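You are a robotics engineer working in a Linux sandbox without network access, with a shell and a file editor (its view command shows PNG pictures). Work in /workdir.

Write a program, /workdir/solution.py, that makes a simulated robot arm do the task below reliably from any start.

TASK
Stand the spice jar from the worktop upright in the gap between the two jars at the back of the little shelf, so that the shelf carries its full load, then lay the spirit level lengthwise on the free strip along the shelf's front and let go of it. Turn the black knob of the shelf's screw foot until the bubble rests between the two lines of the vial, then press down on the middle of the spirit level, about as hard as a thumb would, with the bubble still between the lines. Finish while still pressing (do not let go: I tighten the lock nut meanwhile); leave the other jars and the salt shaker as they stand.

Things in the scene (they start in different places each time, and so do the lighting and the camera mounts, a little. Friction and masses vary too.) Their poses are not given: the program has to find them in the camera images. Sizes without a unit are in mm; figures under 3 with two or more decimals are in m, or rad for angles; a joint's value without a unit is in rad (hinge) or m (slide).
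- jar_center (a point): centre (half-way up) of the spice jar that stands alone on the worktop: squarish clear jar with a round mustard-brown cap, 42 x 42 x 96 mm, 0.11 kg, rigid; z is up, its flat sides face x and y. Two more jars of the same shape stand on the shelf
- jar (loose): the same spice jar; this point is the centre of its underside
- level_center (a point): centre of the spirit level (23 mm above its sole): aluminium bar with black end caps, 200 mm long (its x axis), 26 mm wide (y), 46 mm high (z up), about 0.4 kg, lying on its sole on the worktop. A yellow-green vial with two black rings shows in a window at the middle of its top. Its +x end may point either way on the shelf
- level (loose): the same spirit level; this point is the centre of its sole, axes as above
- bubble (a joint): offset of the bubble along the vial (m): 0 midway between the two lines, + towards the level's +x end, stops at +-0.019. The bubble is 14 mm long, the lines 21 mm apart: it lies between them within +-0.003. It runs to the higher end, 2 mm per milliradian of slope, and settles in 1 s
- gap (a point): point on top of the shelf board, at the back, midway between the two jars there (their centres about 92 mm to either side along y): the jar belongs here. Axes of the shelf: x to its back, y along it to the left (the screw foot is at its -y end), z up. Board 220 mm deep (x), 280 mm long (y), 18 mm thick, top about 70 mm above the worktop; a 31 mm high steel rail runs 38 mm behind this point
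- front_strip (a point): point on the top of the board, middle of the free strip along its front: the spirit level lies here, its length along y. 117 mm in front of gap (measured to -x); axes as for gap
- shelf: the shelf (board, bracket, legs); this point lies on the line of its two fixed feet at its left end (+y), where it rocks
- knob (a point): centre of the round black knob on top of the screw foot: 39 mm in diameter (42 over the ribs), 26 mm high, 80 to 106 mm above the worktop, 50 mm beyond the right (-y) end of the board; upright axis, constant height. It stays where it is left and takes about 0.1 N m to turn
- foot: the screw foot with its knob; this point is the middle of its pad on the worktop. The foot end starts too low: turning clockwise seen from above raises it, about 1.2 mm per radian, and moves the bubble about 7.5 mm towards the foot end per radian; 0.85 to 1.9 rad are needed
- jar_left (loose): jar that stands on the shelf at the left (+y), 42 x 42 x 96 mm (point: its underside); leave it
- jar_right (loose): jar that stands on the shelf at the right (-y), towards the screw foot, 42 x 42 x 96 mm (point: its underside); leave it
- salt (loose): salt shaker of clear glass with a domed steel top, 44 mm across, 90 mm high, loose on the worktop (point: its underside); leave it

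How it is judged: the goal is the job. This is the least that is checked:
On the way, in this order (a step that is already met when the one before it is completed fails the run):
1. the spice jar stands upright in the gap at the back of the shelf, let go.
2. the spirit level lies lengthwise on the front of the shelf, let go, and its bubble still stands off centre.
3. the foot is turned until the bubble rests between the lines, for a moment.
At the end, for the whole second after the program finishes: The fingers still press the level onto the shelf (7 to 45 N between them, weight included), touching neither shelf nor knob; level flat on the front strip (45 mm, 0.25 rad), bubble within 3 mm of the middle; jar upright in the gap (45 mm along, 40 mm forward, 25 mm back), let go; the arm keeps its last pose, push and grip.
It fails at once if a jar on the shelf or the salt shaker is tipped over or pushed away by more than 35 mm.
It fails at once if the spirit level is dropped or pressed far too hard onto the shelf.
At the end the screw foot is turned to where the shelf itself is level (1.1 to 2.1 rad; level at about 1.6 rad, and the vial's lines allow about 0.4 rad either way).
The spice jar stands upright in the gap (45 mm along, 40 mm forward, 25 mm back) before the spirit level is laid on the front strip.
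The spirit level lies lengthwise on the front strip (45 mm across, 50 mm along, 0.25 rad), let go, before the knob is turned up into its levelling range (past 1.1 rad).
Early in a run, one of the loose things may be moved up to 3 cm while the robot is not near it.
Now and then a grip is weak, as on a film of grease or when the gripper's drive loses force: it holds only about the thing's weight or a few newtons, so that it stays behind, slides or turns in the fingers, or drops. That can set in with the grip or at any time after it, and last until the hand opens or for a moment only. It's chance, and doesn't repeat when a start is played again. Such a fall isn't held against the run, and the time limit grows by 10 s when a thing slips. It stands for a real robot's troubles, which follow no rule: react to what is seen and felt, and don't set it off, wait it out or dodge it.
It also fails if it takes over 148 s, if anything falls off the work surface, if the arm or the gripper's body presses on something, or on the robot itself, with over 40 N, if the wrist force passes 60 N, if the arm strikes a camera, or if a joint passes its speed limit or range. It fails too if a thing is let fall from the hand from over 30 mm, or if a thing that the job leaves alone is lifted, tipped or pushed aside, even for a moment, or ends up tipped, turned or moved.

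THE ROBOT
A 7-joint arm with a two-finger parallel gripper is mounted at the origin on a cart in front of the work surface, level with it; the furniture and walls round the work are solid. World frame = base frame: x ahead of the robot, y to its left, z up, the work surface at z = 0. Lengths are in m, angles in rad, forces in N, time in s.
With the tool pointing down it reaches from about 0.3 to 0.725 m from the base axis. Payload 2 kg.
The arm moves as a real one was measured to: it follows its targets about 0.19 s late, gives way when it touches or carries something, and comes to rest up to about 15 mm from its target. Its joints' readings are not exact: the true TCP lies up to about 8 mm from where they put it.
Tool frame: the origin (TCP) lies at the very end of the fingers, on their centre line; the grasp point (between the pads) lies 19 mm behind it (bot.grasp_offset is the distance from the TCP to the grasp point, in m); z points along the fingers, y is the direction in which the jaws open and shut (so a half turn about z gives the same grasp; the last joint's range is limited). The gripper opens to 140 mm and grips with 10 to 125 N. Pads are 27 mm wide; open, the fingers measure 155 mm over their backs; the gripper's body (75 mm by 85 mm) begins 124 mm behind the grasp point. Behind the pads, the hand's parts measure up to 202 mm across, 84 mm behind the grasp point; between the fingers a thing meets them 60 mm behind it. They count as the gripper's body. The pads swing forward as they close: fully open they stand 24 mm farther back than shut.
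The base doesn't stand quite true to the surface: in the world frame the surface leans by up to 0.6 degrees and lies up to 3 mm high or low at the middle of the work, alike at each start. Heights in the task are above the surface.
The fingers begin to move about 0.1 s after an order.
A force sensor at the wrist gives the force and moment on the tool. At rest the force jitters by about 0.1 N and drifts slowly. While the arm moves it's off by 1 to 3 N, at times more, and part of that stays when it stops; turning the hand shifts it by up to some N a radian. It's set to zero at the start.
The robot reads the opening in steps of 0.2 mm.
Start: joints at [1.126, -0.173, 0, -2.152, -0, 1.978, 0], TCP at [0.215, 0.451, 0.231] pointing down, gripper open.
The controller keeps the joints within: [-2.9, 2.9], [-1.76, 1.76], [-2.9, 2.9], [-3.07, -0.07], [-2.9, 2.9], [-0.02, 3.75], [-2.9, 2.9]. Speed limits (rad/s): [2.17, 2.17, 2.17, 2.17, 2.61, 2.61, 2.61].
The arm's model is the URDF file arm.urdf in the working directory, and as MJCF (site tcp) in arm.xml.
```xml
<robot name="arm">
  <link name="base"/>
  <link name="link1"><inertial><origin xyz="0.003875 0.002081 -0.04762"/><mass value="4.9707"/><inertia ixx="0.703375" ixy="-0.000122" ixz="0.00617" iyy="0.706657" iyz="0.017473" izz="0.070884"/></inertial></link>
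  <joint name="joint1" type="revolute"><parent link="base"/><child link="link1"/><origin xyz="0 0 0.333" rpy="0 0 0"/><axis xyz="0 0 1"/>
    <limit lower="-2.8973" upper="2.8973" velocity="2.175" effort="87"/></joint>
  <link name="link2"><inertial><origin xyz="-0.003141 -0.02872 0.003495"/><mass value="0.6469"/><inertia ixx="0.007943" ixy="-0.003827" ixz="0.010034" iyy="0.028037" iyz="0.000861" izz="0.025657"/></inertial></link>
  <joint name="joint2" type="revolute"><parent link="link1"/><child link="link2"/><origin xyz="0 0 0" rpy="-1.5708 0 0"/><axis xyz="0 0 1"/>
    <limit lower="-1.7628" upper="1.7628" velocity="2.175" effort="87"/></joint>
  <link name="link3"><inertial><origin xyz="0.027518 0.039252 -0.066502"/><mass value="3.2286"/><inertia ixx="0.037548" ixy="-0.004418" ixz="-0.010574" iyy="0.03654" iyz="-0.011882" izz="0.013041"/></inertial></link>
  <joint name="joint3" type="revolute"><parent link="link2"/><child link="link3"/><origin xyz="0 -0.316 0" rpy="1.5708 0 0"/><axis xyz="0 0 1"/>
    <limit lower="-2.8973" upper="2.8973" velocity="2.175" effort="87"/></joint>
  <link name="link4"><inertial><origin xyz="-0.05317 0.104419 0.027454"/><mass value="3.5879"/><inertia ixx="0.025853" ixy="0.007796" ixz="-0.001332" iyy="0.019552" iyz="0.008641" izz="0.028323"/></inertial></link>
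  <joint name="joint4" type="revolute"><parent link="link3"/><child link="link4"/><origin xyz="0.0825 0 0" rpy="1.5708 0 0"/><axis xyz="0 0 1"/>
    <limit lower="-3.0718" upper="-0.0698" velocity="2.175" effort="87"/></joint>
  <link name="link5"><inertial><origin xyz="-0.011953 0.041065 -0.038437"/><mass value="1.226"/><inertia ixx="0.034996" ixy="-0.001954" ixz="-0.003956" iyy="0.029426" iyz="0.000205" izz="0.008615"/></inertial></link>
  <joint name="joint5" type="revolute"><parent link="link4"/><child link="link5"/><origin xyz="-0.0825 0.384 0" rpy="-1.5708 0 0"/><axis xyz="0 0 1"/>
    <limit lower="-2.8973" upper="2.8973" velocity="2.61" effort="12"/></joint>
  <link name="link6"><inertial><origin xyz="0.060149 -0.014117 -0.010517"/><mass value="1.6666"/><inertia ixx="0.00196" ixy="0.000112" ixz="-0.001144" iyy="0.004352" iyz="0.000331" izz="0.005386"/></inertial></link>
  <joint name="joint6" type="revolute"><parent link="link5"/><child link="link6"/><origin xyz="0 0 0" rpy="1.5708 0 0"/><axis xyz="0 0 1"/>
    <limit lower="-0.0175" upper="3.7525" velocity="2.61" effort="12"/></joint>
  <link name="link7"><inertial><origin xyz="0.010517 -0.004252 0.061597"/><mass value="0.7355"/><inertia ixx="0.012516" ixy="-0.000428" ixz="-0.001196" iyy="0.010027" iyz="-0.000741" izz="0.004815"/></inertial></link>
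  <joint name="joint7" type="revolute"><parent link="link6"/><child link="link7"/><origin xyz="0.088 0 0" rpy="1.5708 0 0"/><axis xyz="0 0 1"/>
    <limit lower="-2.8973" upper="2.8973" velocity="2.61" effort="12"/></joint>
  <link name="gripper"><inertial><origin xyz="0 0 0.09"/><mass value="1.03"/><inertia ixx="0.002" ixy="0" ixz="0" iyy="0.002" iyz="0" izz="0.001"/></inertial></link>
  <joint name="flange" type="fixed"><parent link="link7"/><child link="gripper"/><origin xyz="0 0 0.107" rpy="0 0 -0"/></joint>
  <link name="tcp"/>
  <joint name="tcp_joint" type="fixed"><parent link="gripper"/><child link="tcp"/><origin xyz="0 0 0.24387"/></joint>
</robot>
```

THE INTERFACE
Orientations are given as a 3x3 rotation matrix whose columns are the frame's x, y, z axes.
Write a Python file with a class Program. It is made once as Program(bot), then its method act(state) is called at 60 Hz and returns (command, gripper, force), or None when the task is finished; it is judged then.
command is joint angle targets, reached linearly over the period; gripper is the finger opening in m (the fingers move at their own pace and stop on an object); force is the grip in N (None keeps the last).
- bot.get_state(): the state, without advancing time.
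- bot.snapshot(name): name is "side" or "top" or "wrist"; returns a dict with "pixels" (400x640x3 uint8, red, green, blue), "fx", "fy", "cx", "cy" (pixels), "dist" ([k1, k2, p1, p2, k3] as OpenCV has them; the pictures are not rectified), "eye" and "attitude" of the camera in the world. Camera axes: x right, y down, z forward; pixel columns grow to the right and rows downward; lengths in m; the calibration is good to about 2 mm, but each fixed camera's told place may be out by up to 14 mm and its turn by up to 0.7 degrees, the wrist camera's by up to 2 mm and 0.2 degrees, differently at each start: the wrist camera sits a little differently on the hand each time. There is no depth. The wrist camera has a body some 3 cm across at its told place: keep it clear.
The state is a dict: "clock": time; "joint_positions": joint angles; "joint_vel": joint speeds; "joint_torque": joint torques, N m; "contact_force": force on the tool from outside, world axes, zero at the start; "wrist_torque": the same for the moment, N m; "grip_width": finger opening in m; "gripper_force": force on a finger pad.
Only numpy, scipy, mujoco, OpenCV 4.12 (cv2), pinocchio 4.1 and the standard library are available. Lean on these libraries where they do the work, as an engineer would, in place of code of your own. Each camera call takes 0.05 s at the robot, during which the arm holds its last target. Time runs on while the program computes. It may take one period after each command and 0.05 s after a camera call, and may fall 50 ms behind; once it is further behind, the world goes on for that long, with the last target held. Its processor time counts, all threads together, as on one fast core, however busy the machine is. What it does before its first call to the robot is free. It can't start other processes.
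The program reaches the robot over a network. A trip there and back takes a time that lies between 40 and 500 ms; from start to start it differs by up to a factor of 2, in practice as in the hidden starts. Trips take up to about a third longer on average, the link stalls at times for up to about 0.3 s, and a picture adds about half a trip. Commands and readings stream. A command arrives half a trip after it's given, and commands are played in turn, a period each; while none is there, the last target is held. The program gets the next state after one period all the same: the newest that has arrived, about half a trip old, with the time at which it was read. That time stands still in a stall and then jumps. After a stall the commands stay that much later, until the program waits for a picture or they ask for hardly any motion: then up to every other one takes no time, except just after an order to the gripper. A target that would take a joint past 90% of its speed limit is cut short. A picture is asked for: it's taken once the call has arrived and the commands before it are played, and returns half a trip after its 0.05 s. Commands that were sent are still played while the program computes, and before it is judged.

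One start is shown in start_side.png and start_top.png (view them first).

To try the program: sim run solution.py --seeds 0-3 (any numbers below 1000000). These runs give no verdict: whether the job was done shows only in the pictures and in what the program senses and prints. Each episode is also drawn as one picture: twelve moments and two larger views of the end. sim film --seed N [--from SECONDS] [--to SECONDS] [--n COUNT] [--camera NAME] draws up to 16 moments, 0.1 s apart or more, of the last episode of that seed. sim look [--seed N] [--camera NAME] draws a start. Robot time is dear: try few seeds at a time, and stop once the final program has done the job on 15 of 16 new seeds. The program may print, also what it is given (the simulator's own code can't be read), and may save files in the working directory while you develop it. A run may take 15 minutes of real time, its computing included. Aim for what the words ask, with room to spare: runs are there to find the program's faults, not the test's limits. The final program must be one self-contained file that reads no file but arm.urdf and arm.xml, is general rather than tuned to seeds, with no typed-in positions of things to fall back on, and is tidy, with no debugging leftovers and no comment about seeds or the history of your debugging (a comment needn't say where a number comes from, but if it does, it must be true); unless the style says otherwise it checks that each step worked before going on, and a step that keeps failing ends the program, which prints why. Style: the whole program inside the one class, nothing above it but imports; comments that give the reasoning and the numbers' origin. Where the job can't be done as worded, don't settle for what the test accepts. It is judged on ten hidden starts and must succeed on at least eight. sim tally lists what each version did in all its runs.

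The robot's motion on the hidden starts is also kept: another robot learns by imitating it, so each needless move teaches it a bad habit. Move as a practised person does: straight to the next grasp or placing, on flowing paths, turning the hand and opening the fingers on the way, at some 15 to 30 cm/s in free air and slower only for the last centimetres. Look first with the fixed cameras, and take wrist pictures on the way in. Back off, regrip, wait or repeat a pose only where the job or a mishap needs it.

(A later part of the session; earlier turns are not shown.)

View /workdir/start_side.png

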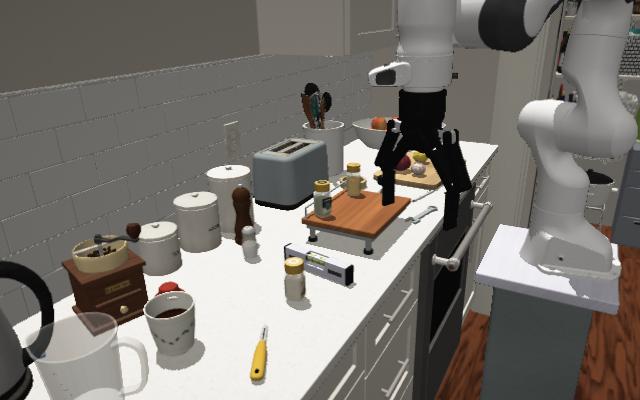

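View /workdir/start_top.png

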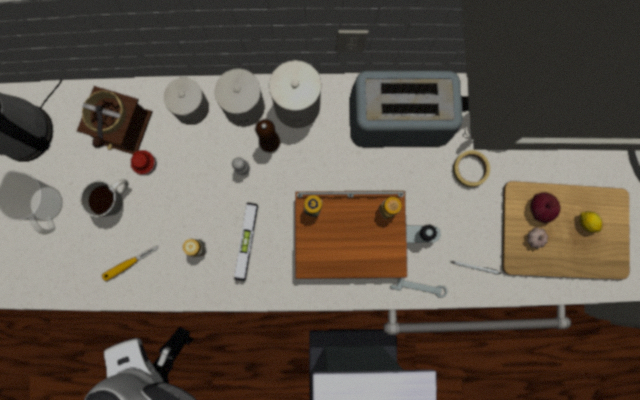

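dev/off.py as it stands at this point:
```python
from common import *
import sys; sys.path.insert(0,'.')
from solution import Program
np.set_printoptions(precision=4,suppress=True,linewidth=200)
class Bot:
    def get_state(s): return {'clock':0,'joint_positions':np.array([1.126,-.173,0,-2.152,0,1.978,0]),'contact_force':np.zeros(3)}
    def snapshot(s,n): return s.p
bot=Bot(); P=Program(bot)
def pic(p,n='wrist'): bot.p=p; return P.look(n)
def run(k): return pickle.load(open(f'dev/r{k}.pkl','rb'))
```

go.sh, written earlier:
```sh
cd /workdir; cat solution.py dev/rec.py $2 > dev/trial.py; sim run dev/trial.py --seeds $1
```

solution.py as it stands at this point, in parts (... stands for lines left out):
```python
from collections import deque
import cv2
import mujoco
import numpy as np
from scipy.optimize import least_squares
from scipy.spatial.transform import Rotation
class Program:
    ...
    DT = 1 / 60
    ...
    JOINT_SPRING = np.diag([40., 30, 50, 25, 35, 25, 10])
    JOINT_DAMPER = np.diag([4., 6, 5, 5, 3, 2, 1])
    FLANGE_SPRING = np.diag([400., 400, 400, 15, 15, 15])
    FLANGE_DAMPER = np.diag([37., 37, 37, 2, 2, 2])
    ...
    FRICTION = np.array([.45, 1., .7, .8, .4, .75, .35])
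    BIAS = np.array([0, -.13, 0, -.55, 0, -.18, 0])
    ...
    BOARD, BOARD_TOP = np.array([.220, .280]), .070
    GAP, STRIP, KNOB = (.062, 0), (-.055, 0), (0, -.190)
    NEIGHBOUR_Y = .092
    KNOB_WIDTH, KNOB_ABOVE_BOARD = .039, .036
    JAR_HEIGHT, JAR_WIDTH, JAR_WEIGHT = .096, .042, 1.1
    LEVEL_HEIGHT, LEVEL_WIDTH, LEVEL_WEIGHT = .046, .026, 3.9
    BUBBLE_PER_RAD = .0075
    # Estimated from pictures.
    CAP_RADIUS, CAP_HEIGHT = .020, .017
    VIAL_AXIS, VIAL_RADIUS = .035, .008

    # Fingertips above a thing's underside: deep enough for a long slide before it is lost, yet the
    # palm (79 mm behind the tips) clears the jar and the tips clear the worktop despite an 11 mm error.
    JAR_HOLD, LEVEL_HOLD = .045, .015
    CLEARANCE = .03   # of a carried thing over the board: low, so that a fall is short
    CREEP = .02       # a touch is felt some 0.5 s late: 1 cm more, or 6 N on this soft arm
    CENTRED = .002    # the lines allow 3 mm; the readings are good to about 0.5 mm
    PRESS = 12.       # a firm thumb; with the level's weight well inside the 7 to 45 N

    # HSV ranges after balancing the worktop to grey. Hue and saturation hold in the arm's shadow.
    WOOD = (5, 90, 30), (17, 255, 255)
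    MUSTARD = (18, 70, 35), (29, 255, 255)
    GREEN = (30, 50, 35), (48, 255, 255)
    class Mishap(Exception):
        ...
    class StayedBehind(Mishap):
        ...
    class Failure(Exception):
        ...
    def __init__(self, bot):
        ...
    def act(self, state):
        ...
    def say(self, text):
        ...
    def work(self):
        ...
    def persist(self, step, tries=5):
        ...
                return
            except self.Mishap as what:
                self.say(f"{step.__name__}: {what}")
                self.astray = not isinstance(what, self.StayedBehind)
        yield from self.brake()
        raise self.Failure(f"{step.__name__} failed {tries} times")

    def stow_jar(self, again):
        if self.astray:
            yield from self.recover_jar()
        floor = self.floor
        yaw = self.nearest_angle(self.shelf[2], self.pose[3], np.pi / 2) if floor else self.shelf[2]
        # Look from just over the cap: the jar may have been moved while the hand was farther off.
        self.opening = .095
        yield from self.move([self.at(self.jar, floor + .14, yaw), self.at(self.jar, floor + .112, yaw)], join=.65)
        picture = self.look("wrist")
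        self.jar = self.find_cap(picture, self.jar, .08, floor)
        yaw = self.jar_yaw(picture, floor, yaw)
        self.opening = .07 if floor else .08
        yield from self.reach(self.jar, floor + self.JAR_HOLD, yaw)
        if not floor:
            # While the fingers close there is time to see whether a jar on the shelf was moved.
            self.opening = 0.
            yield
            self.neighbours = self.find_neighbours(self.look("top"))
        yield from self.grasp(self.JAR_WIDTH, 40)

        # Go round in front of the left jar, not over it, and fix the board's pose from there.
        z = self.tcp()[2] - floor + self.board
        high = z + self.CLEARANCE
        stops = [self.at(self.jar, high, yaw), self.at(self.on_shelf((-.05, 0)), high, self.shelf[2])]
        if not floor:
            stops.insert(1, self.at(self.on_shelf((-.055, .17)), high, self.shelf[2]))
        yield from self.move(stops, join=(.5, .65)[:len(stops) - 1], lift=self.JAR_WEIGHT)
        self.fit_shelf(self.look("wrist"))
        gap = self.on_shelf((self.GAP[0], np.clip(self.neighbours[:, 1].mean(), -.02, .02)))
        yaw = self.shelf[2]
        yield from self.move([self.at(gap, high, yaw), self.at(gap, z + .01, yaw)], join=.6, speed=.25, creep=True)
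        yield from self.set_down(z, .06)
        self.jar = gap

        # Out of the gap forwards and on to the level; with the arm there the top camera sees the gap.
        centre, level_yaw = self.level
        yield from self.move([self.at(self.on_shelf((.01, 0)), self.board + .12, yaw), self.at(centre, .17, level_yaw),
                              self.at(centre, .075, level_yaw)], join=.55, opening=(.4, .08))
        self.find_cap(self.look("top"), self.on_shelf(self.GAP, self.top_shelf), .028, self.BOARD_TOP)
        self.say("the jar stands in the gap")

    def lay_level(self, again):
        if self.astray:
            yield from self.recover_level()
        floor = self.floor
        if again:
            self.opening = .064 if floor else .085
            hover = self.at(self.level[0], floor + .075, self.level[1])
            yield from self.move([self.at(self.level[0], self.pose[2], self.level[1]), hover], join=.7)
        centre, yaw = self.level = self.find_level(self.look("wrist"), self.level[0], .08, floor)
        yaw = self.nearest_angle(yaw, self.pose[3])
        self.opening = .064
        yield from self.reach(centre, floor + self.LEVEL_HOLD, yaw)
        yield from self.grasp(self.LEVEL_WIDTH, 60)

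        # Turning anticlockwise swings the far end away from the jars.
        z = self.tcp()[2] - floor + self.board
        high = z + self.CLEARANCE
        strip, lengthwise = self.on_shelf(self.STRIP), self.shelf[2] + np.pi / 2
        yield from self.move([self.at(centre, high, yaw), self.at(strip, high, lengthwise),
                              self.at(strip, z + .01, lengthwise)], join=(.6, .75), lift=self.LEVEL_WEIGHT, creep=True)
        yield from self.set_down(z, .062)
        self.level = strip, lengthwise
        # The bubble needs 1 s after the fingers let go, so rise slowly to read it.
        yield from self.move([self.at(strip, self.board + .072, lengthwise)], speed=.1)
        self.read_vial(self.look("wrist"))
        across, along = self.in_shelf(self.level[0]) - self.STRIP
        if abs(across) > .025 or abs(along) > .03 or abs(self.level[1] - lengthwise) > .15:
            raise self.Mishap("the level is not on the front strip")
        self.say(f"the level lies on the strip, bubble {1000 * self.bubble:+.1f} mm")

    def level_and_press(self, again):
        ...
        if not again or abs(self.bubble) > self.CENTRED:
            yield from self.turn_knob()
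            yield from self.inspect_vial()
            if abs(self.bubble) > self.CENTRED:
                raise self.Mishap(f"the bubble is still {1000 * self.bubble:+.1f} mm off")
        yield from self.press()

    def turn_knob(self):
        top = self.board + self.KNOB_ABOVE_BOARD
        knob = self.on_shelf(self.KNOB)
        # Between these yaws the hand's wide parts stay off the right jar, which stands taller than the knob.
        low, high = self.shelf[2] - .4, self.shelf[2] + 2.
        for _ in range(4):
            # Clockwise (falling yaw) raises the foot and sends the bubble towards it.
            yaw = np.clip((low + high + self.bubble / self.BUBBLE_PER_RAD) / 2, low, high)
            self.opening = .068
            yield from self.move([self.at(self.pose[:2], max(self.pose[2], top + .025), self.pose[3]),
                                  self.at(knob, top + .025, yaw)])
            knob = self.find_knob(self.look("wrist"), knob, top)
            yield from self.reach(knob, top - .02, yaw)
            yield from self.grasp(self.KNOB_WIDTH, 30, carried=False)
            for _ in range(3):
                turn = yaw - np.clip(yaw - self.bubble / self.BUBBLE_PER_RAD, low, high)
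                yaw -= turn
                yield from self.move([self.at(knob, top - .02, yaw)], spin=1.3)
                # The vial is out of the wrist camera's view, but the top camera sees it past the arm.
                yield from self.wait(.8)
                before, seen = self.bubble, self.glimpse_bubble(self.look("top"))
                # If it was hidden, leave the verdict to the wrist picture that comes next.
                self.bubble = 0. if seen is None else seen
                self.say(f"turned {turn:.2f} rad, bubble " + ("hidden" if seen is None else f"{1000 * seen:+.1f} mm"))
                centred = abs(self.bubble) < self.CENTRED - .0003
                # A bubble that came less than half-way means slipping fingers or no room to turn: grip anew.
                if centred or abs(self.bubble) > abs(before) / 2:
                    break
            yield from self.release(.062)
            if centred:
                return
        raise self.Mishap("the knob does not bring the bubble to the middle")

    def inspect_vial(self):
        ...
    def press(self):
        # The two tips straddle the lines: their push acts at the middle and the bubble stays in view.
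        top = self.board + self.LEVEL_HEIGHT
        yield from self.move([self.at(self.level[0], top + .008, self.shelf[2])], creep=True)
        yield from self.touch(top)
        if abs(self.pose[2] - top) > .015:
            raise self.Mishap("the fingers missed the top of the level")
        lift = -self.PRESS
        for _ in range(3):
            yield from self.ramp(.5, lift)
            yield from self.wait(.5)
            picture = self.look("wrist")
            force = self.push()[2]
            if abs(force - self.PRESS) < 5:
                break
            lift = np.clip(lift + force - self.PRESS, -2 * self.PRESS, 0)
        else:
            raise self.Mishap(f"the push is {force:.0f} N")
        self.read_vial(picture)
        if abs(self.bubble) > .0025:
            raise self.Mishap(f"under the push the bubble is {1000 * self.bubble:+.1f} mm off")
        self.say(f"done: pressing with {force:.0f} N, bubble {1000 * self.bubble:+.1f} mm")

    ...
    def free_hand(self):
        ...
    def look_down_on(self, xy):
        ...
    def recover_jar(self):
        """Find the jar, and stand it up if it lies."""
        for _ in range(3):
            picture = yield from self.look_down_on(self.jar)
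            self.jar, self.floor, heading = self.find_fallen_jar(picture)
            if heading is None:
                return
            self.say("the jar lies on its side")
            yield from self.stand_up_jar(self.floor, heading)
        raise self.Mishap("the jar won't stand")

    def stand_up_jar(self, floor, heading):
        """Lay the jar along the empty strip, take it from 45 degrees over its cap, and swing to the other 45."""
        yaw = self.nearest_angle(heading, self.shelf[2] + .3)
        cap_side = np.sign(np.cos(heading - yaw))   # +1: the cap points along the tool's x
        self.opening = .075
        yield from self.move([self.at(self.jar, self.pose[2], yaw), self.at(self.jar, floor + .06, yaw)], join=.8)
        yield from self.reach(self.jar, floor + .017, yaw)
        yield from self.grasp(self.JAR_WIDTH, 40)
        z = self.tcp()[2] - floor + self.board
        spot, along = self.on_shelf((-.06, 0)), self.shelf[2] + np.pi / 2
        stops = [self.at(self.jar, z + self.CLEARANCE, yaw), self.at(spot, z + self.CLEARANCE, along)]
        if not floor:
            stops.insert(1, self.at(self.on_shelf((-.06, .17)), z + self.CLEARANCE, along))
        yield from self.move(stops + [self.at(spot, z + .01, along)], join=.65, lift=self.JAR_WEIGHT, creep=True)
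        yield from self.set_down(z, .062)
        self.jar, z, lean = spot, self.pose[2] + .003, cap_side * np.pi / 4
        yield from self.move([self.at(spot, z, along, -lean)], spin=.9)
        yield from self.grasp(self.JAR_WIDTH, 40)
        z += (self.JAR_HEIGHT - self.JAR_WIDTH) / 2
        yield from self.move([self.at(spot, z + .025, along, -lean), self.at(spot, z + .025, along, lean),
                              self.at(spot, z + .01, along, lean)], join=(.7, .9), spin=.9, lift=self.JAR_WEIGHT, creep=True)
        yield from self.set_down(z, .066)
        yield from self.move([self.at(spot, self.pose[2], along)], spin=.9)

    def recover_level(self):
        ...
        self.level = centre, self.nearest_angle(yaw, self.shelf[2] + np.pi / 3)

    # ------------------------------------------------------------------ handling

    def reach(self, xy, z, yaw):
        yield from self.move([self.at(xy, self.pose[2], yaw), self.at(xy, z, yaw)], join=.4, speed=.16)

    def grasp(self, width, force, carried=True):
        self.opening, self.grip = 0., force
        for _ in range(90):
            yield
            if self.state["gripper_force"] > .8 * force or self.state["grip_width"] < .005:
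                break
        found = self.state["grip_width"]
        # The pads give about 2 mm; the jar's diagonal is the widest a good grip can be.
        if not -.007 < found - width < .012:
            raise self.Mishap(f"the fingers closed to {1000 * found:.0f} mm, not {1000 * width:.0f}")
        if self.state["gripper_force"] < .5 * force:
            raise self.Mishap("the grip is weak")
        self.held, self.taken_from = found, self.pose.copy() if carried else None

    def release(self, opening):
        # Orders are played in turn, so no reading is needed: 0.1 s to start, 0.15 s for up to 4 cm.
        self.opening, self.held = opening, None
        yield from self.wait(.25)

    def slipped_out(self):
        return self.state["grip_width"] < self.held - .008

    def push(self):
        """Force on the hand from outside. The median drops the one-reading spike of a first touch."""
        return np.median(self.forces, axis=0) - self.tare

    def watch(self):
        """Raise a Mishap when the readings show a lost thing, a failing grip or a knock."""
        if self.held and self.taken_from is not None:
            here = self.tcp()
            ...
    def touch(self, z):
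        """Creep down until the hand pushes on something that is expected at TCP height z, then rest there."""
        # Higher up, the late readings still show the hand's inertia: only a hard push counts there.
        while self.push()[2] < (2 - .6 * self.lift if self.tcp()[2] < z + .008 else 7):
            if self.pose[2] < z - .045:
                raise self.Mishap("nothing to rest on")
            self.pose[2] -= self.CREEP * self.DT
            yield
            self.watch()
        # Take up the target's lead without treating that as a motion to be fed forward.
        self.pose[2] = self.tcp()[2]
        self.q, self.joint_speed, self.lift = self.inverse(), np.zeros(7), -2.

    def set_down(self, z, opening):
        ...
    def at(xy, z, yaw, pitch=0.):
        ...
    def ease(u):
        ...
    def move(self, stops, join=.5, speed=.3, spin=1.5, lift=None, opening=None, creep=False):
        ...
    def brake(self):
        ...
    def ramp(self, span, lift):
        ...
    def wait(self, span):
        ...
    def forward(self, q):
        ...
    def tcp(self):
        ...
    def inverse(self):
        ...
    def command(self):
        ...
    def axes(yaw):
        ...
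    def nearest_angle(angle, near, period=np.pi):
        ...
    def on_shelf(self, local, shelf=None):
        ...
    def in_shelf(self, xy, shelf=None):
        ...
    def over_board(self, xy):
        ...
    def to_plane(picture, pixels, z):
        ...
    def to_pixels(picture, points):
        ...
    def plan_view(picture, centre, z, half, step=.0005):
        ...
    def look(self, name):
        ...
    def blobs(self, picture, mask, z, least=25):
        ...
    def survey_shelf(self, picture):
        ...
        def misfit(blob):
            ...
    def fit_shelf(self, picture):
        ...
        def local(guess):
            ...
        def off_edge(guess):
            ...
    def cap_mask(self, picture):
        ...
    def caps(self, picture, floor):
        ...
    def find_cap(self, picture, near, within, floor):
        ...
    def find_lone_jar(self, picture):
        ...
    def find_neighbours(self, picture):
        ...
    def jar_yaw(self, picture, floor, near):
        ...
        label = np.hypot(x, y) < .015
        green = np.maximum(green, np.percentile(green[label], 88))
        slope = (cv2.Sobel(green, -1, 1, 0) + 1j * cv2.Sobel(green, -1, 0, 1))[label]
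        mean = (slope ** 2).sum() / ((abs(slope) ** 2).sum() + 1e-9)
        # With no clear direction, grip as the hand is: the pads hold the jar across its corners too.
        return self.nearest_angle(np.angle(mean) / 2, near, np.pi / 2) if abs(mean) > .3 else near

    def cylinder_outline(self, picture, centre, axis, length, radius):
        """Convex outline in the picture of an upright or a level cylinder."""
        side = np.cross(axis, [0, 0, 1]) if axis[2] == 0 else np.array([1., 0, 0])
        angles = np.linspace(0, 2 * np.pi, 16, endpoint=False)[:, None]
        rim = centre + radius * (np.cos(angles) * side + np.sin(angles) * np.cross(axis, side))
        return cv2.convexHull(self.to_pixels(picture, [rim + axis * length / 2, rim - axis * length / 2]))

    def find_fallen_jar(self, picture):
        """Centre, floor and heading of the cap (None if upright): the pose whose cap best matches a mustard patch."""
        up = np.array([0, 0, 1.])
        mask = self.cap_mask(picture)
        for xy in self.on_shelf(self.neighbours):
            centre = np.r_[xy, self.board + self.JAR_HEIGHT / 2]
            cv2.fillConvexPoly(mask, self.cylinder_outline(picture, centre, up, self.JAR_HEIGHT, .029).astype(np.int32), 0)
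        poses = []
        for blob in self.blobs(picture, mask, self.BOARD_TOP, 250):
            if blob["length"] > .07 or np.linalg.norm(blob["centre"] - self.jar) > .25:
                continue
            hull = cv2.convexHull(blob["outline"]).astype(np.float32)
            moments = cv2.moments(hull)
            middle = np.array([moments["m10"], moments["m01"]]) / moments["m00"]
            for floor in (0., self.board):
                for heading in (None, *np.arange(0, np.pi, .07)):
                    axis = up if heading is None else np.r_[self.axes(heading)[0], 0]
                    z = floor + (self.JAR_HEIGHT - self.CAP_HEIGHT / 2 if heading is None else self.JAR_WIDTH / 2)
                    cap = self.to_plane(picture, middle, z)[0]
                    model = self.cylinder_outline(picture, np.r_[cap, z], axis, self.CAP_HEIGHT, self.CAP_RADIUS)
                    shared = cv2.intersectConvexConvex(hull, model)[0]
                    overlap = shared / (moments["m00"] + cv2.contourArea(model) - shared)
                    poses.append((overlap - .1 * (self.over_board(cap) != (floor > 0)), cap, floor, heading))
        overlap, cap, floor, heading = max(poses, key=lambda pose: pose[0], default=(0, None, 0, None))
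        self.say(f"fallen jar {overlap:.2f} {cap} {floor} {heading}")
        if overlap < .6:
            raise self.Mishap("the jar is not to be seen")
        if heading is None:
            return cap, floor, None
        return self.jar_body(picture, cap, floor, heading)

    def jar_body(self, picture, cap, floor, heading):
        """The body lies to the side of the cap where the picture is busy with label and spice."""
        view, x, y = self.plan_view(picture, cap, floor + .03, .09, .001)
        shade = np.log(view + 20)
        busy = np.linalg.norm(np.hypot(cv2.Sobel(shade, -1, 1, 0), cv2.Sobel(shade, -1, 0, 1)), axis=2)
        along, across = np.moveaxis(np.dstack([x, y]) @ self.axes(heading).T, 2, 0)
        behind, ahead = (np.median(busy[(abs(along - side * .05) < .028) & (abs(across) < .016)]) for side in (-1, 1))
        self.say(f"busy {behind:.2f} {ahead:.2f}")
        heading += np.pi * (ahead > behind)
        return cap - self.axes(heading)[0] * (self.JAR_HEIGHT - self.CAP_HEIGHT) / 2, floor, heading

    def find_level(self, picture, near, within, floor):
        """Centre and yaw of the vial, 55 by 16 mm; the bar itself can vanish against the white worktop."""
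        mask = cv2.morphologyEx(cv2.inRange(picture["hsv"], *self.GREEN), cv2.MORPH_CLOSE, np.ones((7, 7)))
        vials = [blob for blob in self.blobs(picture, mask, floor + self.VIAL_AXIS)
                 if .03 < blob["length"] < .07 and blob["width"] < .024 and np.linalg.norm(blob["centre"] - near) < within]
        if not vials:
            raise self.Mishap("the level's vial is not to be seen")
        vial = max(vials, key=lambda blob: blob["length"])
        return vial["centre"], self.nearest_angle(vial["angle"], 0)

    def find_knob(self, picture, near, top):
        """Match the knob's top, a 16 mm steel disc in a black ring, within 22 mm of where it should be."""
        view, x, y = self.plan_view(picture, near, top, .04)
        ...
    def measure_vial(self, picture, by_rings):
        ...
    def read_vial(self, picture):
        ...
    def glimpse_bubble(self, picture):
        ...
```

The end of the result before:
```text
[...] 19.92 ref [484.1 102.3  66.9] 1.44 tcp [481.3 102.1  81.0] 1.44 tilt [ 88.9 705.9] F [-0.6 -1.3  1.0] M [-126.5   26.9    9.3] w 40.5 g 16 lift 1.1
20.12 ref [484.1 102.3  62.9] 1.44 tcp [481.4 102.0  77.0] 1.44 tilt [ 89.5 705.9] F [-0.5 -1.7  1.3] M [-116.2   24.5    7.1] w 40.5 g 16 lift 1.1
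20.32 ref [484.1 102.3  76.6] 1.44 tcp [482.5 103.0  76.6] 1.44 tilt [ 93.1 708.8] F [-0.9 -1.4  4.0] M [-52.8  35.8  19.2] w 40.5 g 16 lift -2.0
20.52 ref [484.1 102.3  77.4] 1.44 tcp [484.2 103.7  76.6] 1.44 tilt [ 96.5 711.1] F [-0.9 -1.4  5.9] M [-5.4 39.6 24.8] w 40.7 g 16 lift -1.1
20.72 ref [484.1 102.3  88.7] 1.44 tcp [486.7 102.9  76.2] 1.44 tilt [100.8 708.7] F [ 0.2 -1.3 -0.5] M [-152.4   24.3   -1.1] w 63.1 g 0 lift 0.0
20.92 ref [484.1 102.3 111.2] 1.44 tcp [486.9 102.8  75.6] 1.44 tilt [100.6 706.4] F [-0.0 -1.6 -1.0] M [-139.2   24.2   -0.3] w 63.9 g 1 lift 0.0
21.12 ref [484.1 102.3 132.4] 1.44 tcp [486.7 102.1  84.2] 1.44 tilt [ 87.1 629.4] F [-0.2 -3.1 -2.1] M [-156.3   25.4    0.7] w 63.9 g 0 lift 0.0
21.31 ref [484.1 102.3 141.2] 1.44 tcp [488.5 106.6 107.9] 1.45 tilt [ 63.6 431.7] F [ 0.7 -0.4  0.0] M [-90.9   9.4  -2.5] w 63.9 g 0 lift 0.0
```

```bash
cd /workdir; cat > dev/edit4.py <<'E'
s=open('solution.py').read()
def rep(a,b,n=1):
    global s
    assert s.count(a)>=1,a
    s=s.replace(a,b)
def between(a,b,new):
    global s
    i=s.index(a); j=s.index(b,i); s=s[:i]+new+s[j:]
between("    def stow_jar","    def lay_level",'''    def stow_jar(self, again):
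        if self.astray:
            yield from self.recover_jar()
        # A jar that slipped at the last moment may have landed just right.
        seen_in_gap = self.astray and self.floor and np.linalg.norm(self.jar - self.gap()) < .015
        if not seen_in_gap:
            yield from self.pick_up_jar()
            z = yield from self.carry_jar_to_front()
            gap, yaw = self.gap(), self.shelf[2]
            yield from self.move([self.at(gap, self.pose[2], yaw), self.at(gap, z + .01, yaw)],
                                 join=.6, speed=.25, creep=True)
            yield from self.set_down(z, .06)
            self.jar = gap
        # Out of the gap forwards and on to the level; with the arm there the top camera sees the gap.
        centre, yaw = self.level
        yield from self.move([self.at(self.on_shelf((.01, 0)), self.board + .12, self.pose[3]),
                              self.at(centre, .17, yaw), self.at(centre, .075, yaw)], join=.55, opening=(.4, .08))
        if not seen_in_gap:
            self.find_cap(self.look("top"), self.on_shelf(self.GAP, self.top_shelf), .028, self.BOARD_TOP)
        self.say("the jar stands in the gap")

    def gap(self):
        return self.on_shelf((self.GAP[0], np.clip(self.neighbours[:, 1].mean(), -.015, .015)))

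    def pick_up_jar(self):
        floor, yaw = self.floor, self.shelf[2]
        # Look from just over the cap: the jar may have been moved while the hand was farther off.
        self.opening = .095
        yield from self.move([self.at(self.jar, floor + .14, yaw), self.at(self.jar, floor + .112, yaw)], join=.65)
        picture = self.look("wrist")
        self.jar = self.find_cap(picture, self.jar, .06 if floor else .08, floor)
        self.opening = .07 if floor else .08
        yield from self.reach(self.jar, floor + self.JAR_HOLD, self.jar_yaw(picture, floor, yaw))
        if not floor:
            # While the fingers close there is time to see whether a jar on the shelf was moved.
            self.opening = 0.
            yield
            self.neighbours = self.find_neighbours(self.look("top"))
        yield from self.grasp(self.JAR_WIDTH, 40)

    def carry_jar_to_front(self):
        """Go round in front of the left jar, not over it, and fix the board's pose from there.

        Returns the TCP height at which the jar will meet the board.
        """
        hold = self.tcp()[2] - self.floor
        high, yaw = self.board + hold + self.CLEARANCE, self.shelf[2]
        stops = [self.at(self.jar, high, self.pose[3]), self.at(self.on_shelf((-.05, 0)), high, yaw)]
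        if not self.floor:
            stops.insert(1, self.at(self.on_shelf((-.055, .17)), high, yaw))
        yield from self.move(stops, join=(.5, .65)[:len(stops) - 1], lift=self.JAR_WEIGHT)
        expected = self.board + hold
        self.fit_shelf(self.look("wrist"))
        return expected

''')
between("    def turn_knob","            for _ in range(3):\n                turn",'''    def turn_knob(self):
        top = self.board + self.KNOB_ABOVE_BOARD
        # Between these yaws the hand's wide parts stay off the right jar, which stands taller than the knob.
        low, high = self.shelf[2] - .4, self.shelf[2] + 2.

        def starting_yaw():
            """Centres the turn in that range. Clockwise (falling yaw) sends the bubble towards the foot."""
            return np.clip((low + high + self.bubble / self.BUBBLE_PER_RAD) / 2, low, high)

        knob = self.on_shelf(self.KNOB)
        self.opening = .068
        yield from self.move([self.at(knob, top + .025, starting_yaw())])
        knob = self.find_knob(self.look("wrist"), knob, top)
        for _ in range(4):
            yaw = starting_yaw()
            yield from self.reach(knob, top - .02, yaw)
            yield from self.grasp(self.KNOB_WIDTH, 30, carried=False)
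''')
between("        z = self.tcp()[2] - floor + self.board\n        spot, along","        yield from self.set_down(z, .062)\n        self.jar, z, lean",'''        z = yield from self.carry_jar_to_front()
        spot, along = self.on_shelf(self.STRIP), self.shelf[2] + np.pi / 2
        yield from self.move([self.at(spot, self.pose[2], along), self.at(spot, z + .01, along)], join=.75, creep=True)
''')
rep("    def stand_up_jar(self, floor, heading):","    def stand_up_jar(self, heading):")
rep("self.stand_up_jar(self.floor, heading)","self.stand_up_jar(heading)")
rep('''        yield from self.move([self.at(self.jar, self.pose[2], yaw), self.at(self.jar, floor + .06, yaw)], join=.8)
        yield from self.reach(self.jar, floor + .017, yaw)
''','''        yield from self.move([self.at(self.jar, self.pose[2], yaw), self.at(self.jar, self.floor + .017, yaw)],
                             join=.75, speed=.22)
''')
rep("self.nearest_angle(heading, self.shelf[2] + .3)","self.nearest_angle(heading, self.shelf[2])")
rep("        self.jar, z, lean = spot,","        self.jar, self.floor = spot, self.board\n        z, lean =")
between("    def grasp(","    def release(",'''    def grasp(self, width, force, carried=True):
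        for _ in range(3):
            self.opening, self.grip, stopped = 0., force, 0
            for _ in range(120):
                yield
                found = self.state["grip_width"]
                # The pads give about 2 mm; across its corners the jar is some 8 mm wider.
                fits = -.007 < found - width < .012
                stopped += fits
                if self.state["gripper_force"] > .8 * force or stopped > 20 or found < .005:
                    break
            if not fits:
                raise self.Mishap(f"the fingers closed to {1000 * found:.0f} mm, not {1000 * width:.0f}")
            if self.state["gripper_force"] > .6 * force:
                self.held, self.taken_from = found, self.pose.copy() if carried else None
                return
            self.say("weak grip: gripping anew")
            self.opening = width + .02
            for _ in range(120):
                yield
                if self.state["grip_width"] > width + .014:
                    break
        raise self.Mishap("the grip stays weak")

''')
between("        # Higher up, the late","            if self.pose[2] < z - .045",'''        while True:
            above = self.tcp()[2] - z
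            if above > .008:                    # late readings of the way down show the hand's inertia
                needed = 7
            elif above < -.009 and self.held:   # it rides up in a weak grip: losing its weight is all that shows
                needed = -.3 * self.lift
            else:                               # about 2.5 N more than in free air, 3.5 N with the level
                needed = 2 - .6 * self.lift
            if self.push()[2] > needed:
                break
''')
between("        mask = self.cap_mask(picture)\n        for xy in","            hull = cv2.convexHull(blob",'''        neighbours = self.on_shelf(self.neighbours)
        poses = []
        for blob in self.blobs(picture, self.cap_mask(picture), self.BOARD_TOP, 250):
            if blob["length"] > .07 or np.linalg.norm(blob["centre"] - self.jar) > .25:
                continue
            # Pass over the other jars' caps, and the spice in them, which may be mustard-coloured too.
            if any(np.linalg.norm(self.to_plane(picture, blob["outline"].mean(axis=0), self.board + z) - neighbours,
                                  axis=1).min() < radius for z, radius in ((.088, .05), (.035, .035))):
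                continue
''')
between("    def cylinder_outline","    def find_fallen_jar",'''    def cap_outline(self, picture, centre, heading):
        """The cap's outline in the picture, upright (heading None) or on its side."""
        x, y, z = np.eye(3) if heading is None else Rotation.from_euler("ZY", [heading, np.pi / 2]).as_matrix().T
        angles = np.linspace(0, 2 * np.pi, 16, endpoint=False)[:, None]
        rim = centre + self.CAP_RADIUS * (np.cos(angles) * x + np.sin(angles) * y)
        return cv2.convexHull(self.to_pixels(picture, [rim + z * self.CAP_HEIGHT / 2, rim - z * self.CAP_HEIGHT / 2]))

''')
rep("        up = np.array([0, 0, 1.])\n","")
rep("                    axis = up if heading is None else np.r_[self.axes(heading)[0], 0]\n","")
rep("self.cylinder_outline(picture, np.r_[cap, z], axis, self.CAP_HEIGHT, self.CAP_RADIUS)","self.cap_outline(picture, np.r_[cap, z], heading)")
between("    def jar_body","    def find_level",'''    def jar_body(self, picture, cap, floor, heading):
        """The clear body lies to the side of the cap where two edges run on, a jar's width apart."""
        view, x, y = self.plan_view(picture, cap, floor + self.JAR_WIDTH / 2, .1, .001)
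        shade = np.log(view + 20)
        slopes = np.stack([cv2.Sobel(shade, -1, 1, 0), cv2.Sobel(shade, -1, 0, 1)], axis=-1)
        edges = np.linalg.norm(slopes @ self.axes(heading)[1], axis=2)
        along, across = np.moveaxis(np.dstack([x, y]) @ self.axes(heading).T, 2, 0)

        def flank(end, side):
            """The strongest edge 15 to 28 mm out, typical of six stretches of the body's length."""
            band = abs(side * across - .0215) < .0065
            return np.median([edges[band & (abs(end * along - at) < .004)].max() for at in np.linspace(.028, .072, 6)])

        behind, ahead = (flank(end, -1) * flank(end, 1) for end in (-1, 1))
        self.say(f"edges {behind:.2f} {ahead:.2f}")
        heading += np.pi * (ahead > behind)
        return cap - self.axes(heading)[0] * (self.JAR_HEIGHT - self.CAP_HEIGHT) / 2, floor, heading

''')
rep("1 cm more, or 6 N on this soft arm","1 cm more, and under 10 N on this soft arm")
open('solution.py','w').write(s)
E
python3 dev/edit4.py
cat > dev/a11.py <<'E'
from off import *
import time
ims=[]
for k,idx in((13,[2,3]),(12,[2,3,4]),(14,[2,4,5]),(11,[2,3])):
    log,pics=run(k)
    for i in idx:
        P.shelf=P.top_shelf=pics[i][3]; P.neighbours=P.find_neighbours(pic(pics[0][1])); P.jar=log[pics[i][2]-1][2][:2]
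        p=pic(pics[i][1]); t=time.process_time(); c,f,h=P.find_fallen_jar(p); print(k,i,c,f,h,time.process_time()-t)
        im=p['pixels'][...,::-1].copy()
        if h is not None:
            pts=c+np.array([[.048,.021],[-.048,.021],[-.048,-.021],[.048,-.021]])@P.axes(h)
            cv2.polylines(im,[P.to_pixels(p,np.c_[pts,np.full(4,f+.021)]).astype(np.int32)],False,(0,0,255))
            u,v=P.to_pixels(p,np.r_[c,f+.021])[0].astype(int)
            ims.append(cv2.resize(cv2.getRectSubPix(im,(160,160),(int(u),int(v))),None,fx=3,fy=3))
mont(ims,3,'dev/o.png')
E
python3 dev/a11.py
```

View /workdir/dev/o.png

```text
  0.0 s  fallen jar 0.81 [ 0.448  -0.0217] 0.07 1.54
  0.0 s  edges 0.59 2.62
13 2 [0.4492 0.0178] 0.07 4.681592653589793 0.01854613500000002
  0.0 s  fallen jar 0.93 [0.4189 0.0748] 0.07 None
13 3 [0.4189 0.0748] 0.07 None 0.010552631000000146
  0.0 s  fallen jar 0.91 [0.3798 0.4593] 0.0 2.45
  0.0 s  edges 4.44 0.19
12 2 [0.4103 0.4341] 0.0 2.45 0.024975691000000078
  0.0 s  fallen jar 0.93 [0.3841 0.4579] 0.0 2.45
  0.0 s  edges 2.57 0.01
12 3 [0.4146 0.4327] 0.0 2.45 0.016334910999999952
  0.0 s  fallen jar 0.90 [0.4398 0.1105] 0.07 None
12 4 [0.4398 0.1105] 0.07 None 0.010731597000000148
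  0.0 s  fallen jar 0.92 [0.3986 0.4562] 0.0 3.08
  0.0 s  edges 1.06 0.06
14 2 [0.438  0.4538] 0.0 3.08 0.015531591000000011
  0.0 s  fallen jar 0.87 [0.4851 0.0532] 0.07 1.4700000000000002
  0.0 s  edges 0.09 3.31
14 4 [0.489  0.0925] 0.07 4.611592653589794 0.016170384000000038
  0.0 s  fallen jar 0.92 [0.4785 0.1027] 0.07 None
14 5 [0.4785 0.1027] 0.07 None 0.010764771000000062
  0.0 s  fallen jar 0.90 [0.4273 0.4769] 0.0 2.66
  0.0 s  edges 1.00 0.01
11 2 [0.4624 0.4586] 0.0 2.66 0.025797559999999997
  0.0 s  fallen jar 0.92 [0.4627 0.0668] 0.07 None
11 3 [0.4627 0.0668] 0.07 None 0.010831751
```

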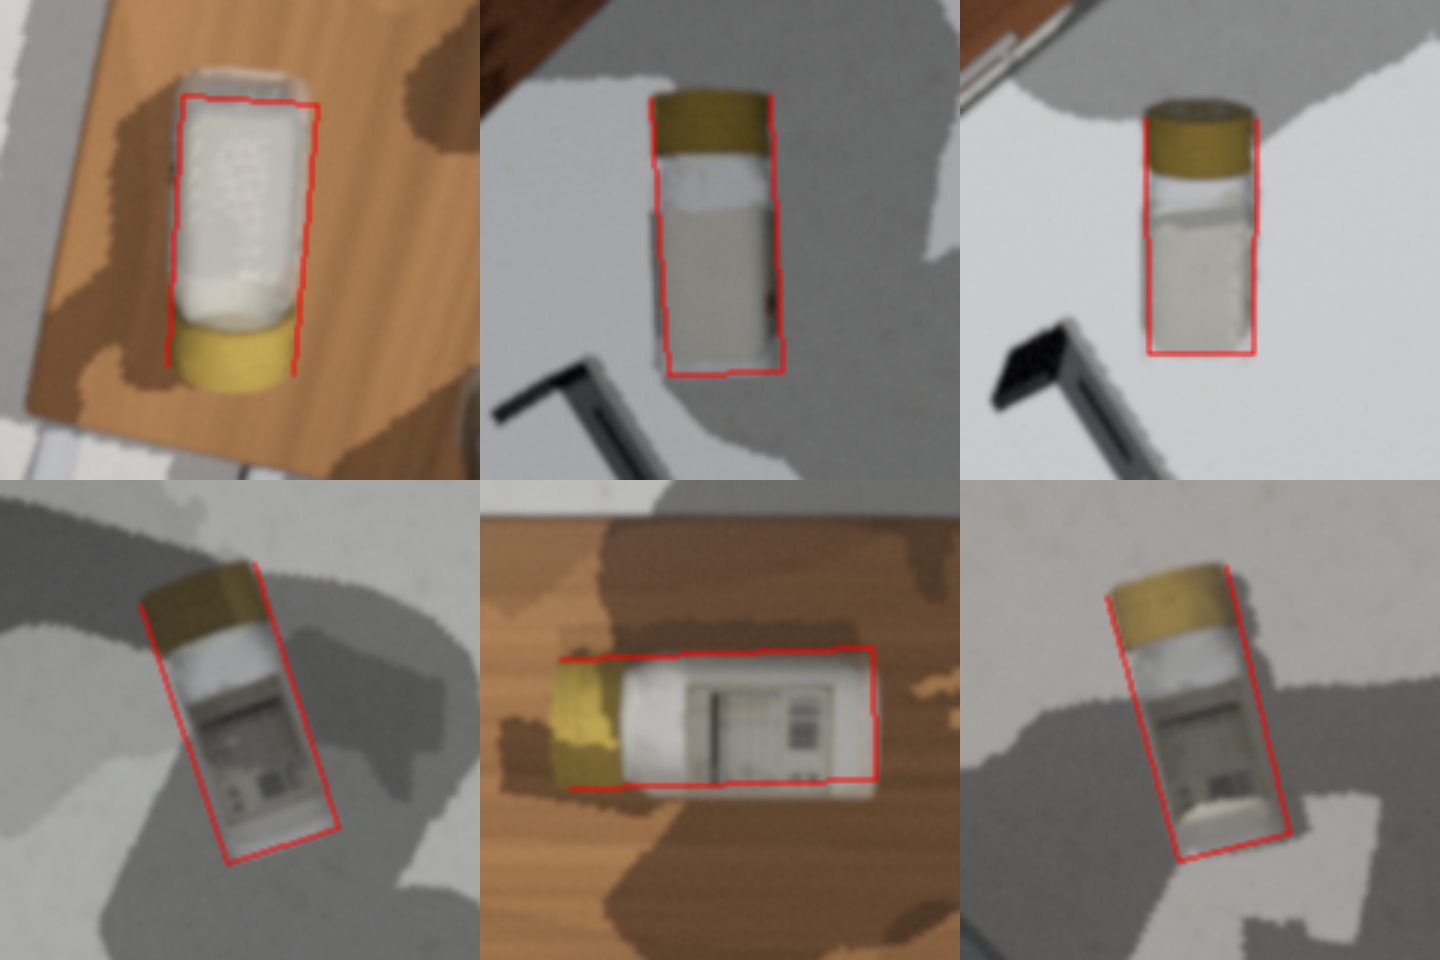

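```bash
cd /workdir; cat > dev/edit5.py <<'E'
s=open('solution.py').read()
def rep(a,b,n=1):
    global s
    assert s.count(a)>=1,a
    s=s.replace(a,b)
rep('''        hold = self.tcp()[2] - self.floor
        high, yaw = self.board + hold + self.CLEARANCE, self.shelf[2]
''','''        z = self.landing_height()
        high, yaw = z + self.CLEARANCE, self.shelf[2]
''')
rep('''        expected = self.board + hold
        self.fit_shelf(self.look("wrist"))
        return expected
''','''        self.fit_shelf(self.look("wrist"))
        return z

    def landing_height(self):
        """TCP height at which the thing just gripped will stand on the board."""
        return self.tcp()[2] + (0 if self.floor else self.BOARD_TOP)
''')
rep("z = self.tcp()[2] - floor + self.board","z = self.landing_height()")
rep("CAP_HEIGHT = .020, .017","CAP_HEIGHT = .020, .019")
rep('''[self.at(spot, z + .025, along, -lean), self.at(spot, z + .025, along, lean),
                              self.at(spot, z + .01, along, lean)], join=(.7, .9), spin=.9, lift=self.JAR_WEIGHT, creep=True)''',
'''[self.at(spot, z + .03, along, -lean), self.at(spot, z + .03, along, lean),
                              self.at(spot, z + .018, along, lean)],
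                             join=(.6, .9), spin=.9, lift=self.JAR_WEIGHT, creep=True)''')
open('solution.py','w').write(s)
E
python3 dev/edit5.py
cat > dev/sc_level.py <<'E'
_B2 = Program
class Program(_B2):
    def lay_level(s, again):
        if not again:
            c,y=s.find_level(s.look('wrist'),s.level[0],.08,0); s.opening=.064
            yield from s.reach(c,.015,y); yield from s.grasp(.026,60)
            if s.shelf[2]>-.08: t,z,y2=s.on_shelf((-.04,.07)),.085,s.shelf[2]+1.1
            else: t,z,y2=c+[-.01,.02],.015,y+.6
            yield from s.move([s.at(c,z+.03,y),s.at(t,z+.03,y2),s.at(t,z+.01,y2)],join=.9,lift=3.9,creep=True)
            yield from s.set_down(z,.064)
            yield from s.move([s.at(t,z+.05,y2)]); s.level=t+[.02,-.03],y
            raise s.Mishap('staged loss')
        yield from super().lay_level(again)
    n=0
    def grasp(s,width,force,carried=True):
        if not carried and s.n==0:
            s.n=1; s.say('staged: knob not gripped'); return
        yield from super().grasp(width,force,carried)
E
sh dev/go.sh 15-16 dev/sc_jar.py; sh dev/go.sh 1-2 dev/sc_level.py
```

```text
seed 15: ran (45.63 s, 0.05 s of it while the program computed)
  peaks (forces smoothed over 0.04 s; joint_speed as a share of its limit): {'wrist_N': 14.9, 'joint_speed': 0.6}
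  printed:
      8.3 s     contact -1.3
     13.1 s  stow_jar: knocked over on purpose
     15.1 s  fallen jar 0.74 [0.4802 0.0053] 0.07 1.54
     15.1 s  edges 0.07 1.32
     15.1 s  the jar lies on its side
     22.9 s     contact 0.4
     30.2 s     contact 12.9
     33.9 s  fallen jar 0.93 [0.4833 0.0746] 0.07363491116191731 None
     40.9 s     contact 0.6
     44.1 s  the jar stands in the gap
     44.1 s  giving up: end of test
    saved 16
seed 16: ran (36.6 s)
  peaks (forces smoothed over 0.04 s; joint_speed as a share of its limit): {'wrist_N': 9.36, 'joint_speed': 0.83}
  printed:
      5.7 s  stow_jar: knocked over on purpose
      8.0 s  fallen jar 0.94 [0.4103 0.4526] 0.0 3.08
      8.0 s  edges 0.64 0.02
      8.0 s  the jar lies on its side
     16.9 s     contact -2.5
     19.8 s  stow_jar: the grip failed at the lift
     21.9 s     contact 2.0
     26.1 s  stow_jar: no upright jar where it should be
     27.9 s  fallen jar 0.90 [0.47   0.0018] 0.07287978553361765 1.4000000000000001
     27.9 s  edges 0.07 2.23
     27.9 s  the jar lies on its side
     31.4 s  stow_jar: the grip failed at the lift
     34.6 s  stow_jar: no upright jar where it should be
     34.9 s  giving up: stow_jar failed 5 times
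    saved 15
seed 15 drawn, picture: /workdir/pics/film_31_15.png
seed 16 drawn, picture: /workdir/pics/film_31_16.png
2 run
seed 1: ran (48.48 s, 0.05 s of it while the program computed)
  peaks (forces smoothed over 0.04 s; joint_speed as a share of its limit): {'wrist_N': 15.17, 'joint_speed': 0.75}
  printed:
      9.6 s     contact -2.2
     12.8 s  the jar stands in the gap
     18.2 s     contact -0.4
     19.1 s  lay_level: staged loss
     26.7 s     contact -0.5
     28.8 s     q [0.1468 0.2625]
     28.8 s  the level lies on the strip, bubble +11.5 mm
     31.4 s  staged: knob not gripped
     35.1 s     q [0.0394 0.2353]
     35.1 s  turned 1.53 rad, bubble +11.8 mm
     41.6 s     q [0.0391 0.1975]
     41.6 s  turned 1.57 rad, bubble +0.0 mm
     44.1 s     q [0.189  0.2475]
     45.3 s     contact -2.3
     46.9 s     q [0.197 0.253]
     46.9 s  done: pressing with 15 N, bubble +0.0 mm
    saved 18
seed 2: ran (45.98 s, 0.08 s of it while the program computed)
  peaks (forces smoothed over 0.04 s; joint_speed as a share of its limit): {'wrist_N': 15.08, 'joint_speed': 0.57}
  printed:
      9.1 s     contact -2.7
     12.3 s  the jar stands in the gap
     16.6 s     contact 0.8
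     17.5 s  lay_level: staged loss
     26.5 s     contact -2.1
     28.5 s     q [0.1466 0.2316]
     28.5 s  the level lies on the strip, bubble +9.5 mm
     30.9 s  staged: knob not gripped
     34.0 s     q [0.0423 0.22  ]
     34.0 s  turned 1.27 rad, bubble +10.0 mm
     39.6 s     q [0.0426 0.2018]
     39.6 s  turned 1.33 rad, bubble +0.0 mm
     41.9 s     q [0.153  0.2751]
     43.0 s     contact -1.8
     44.5 s     q [0.2125 0.2782]
     44.5 s  done: pressing with 15 N, bubble -0.2 mm
    saved 17
seed 1 drawn, picture: /workdir/pics/film_33_1.png
seed 2 drawn, picture: /workdir/pics/film_33_2.png
2 run
```

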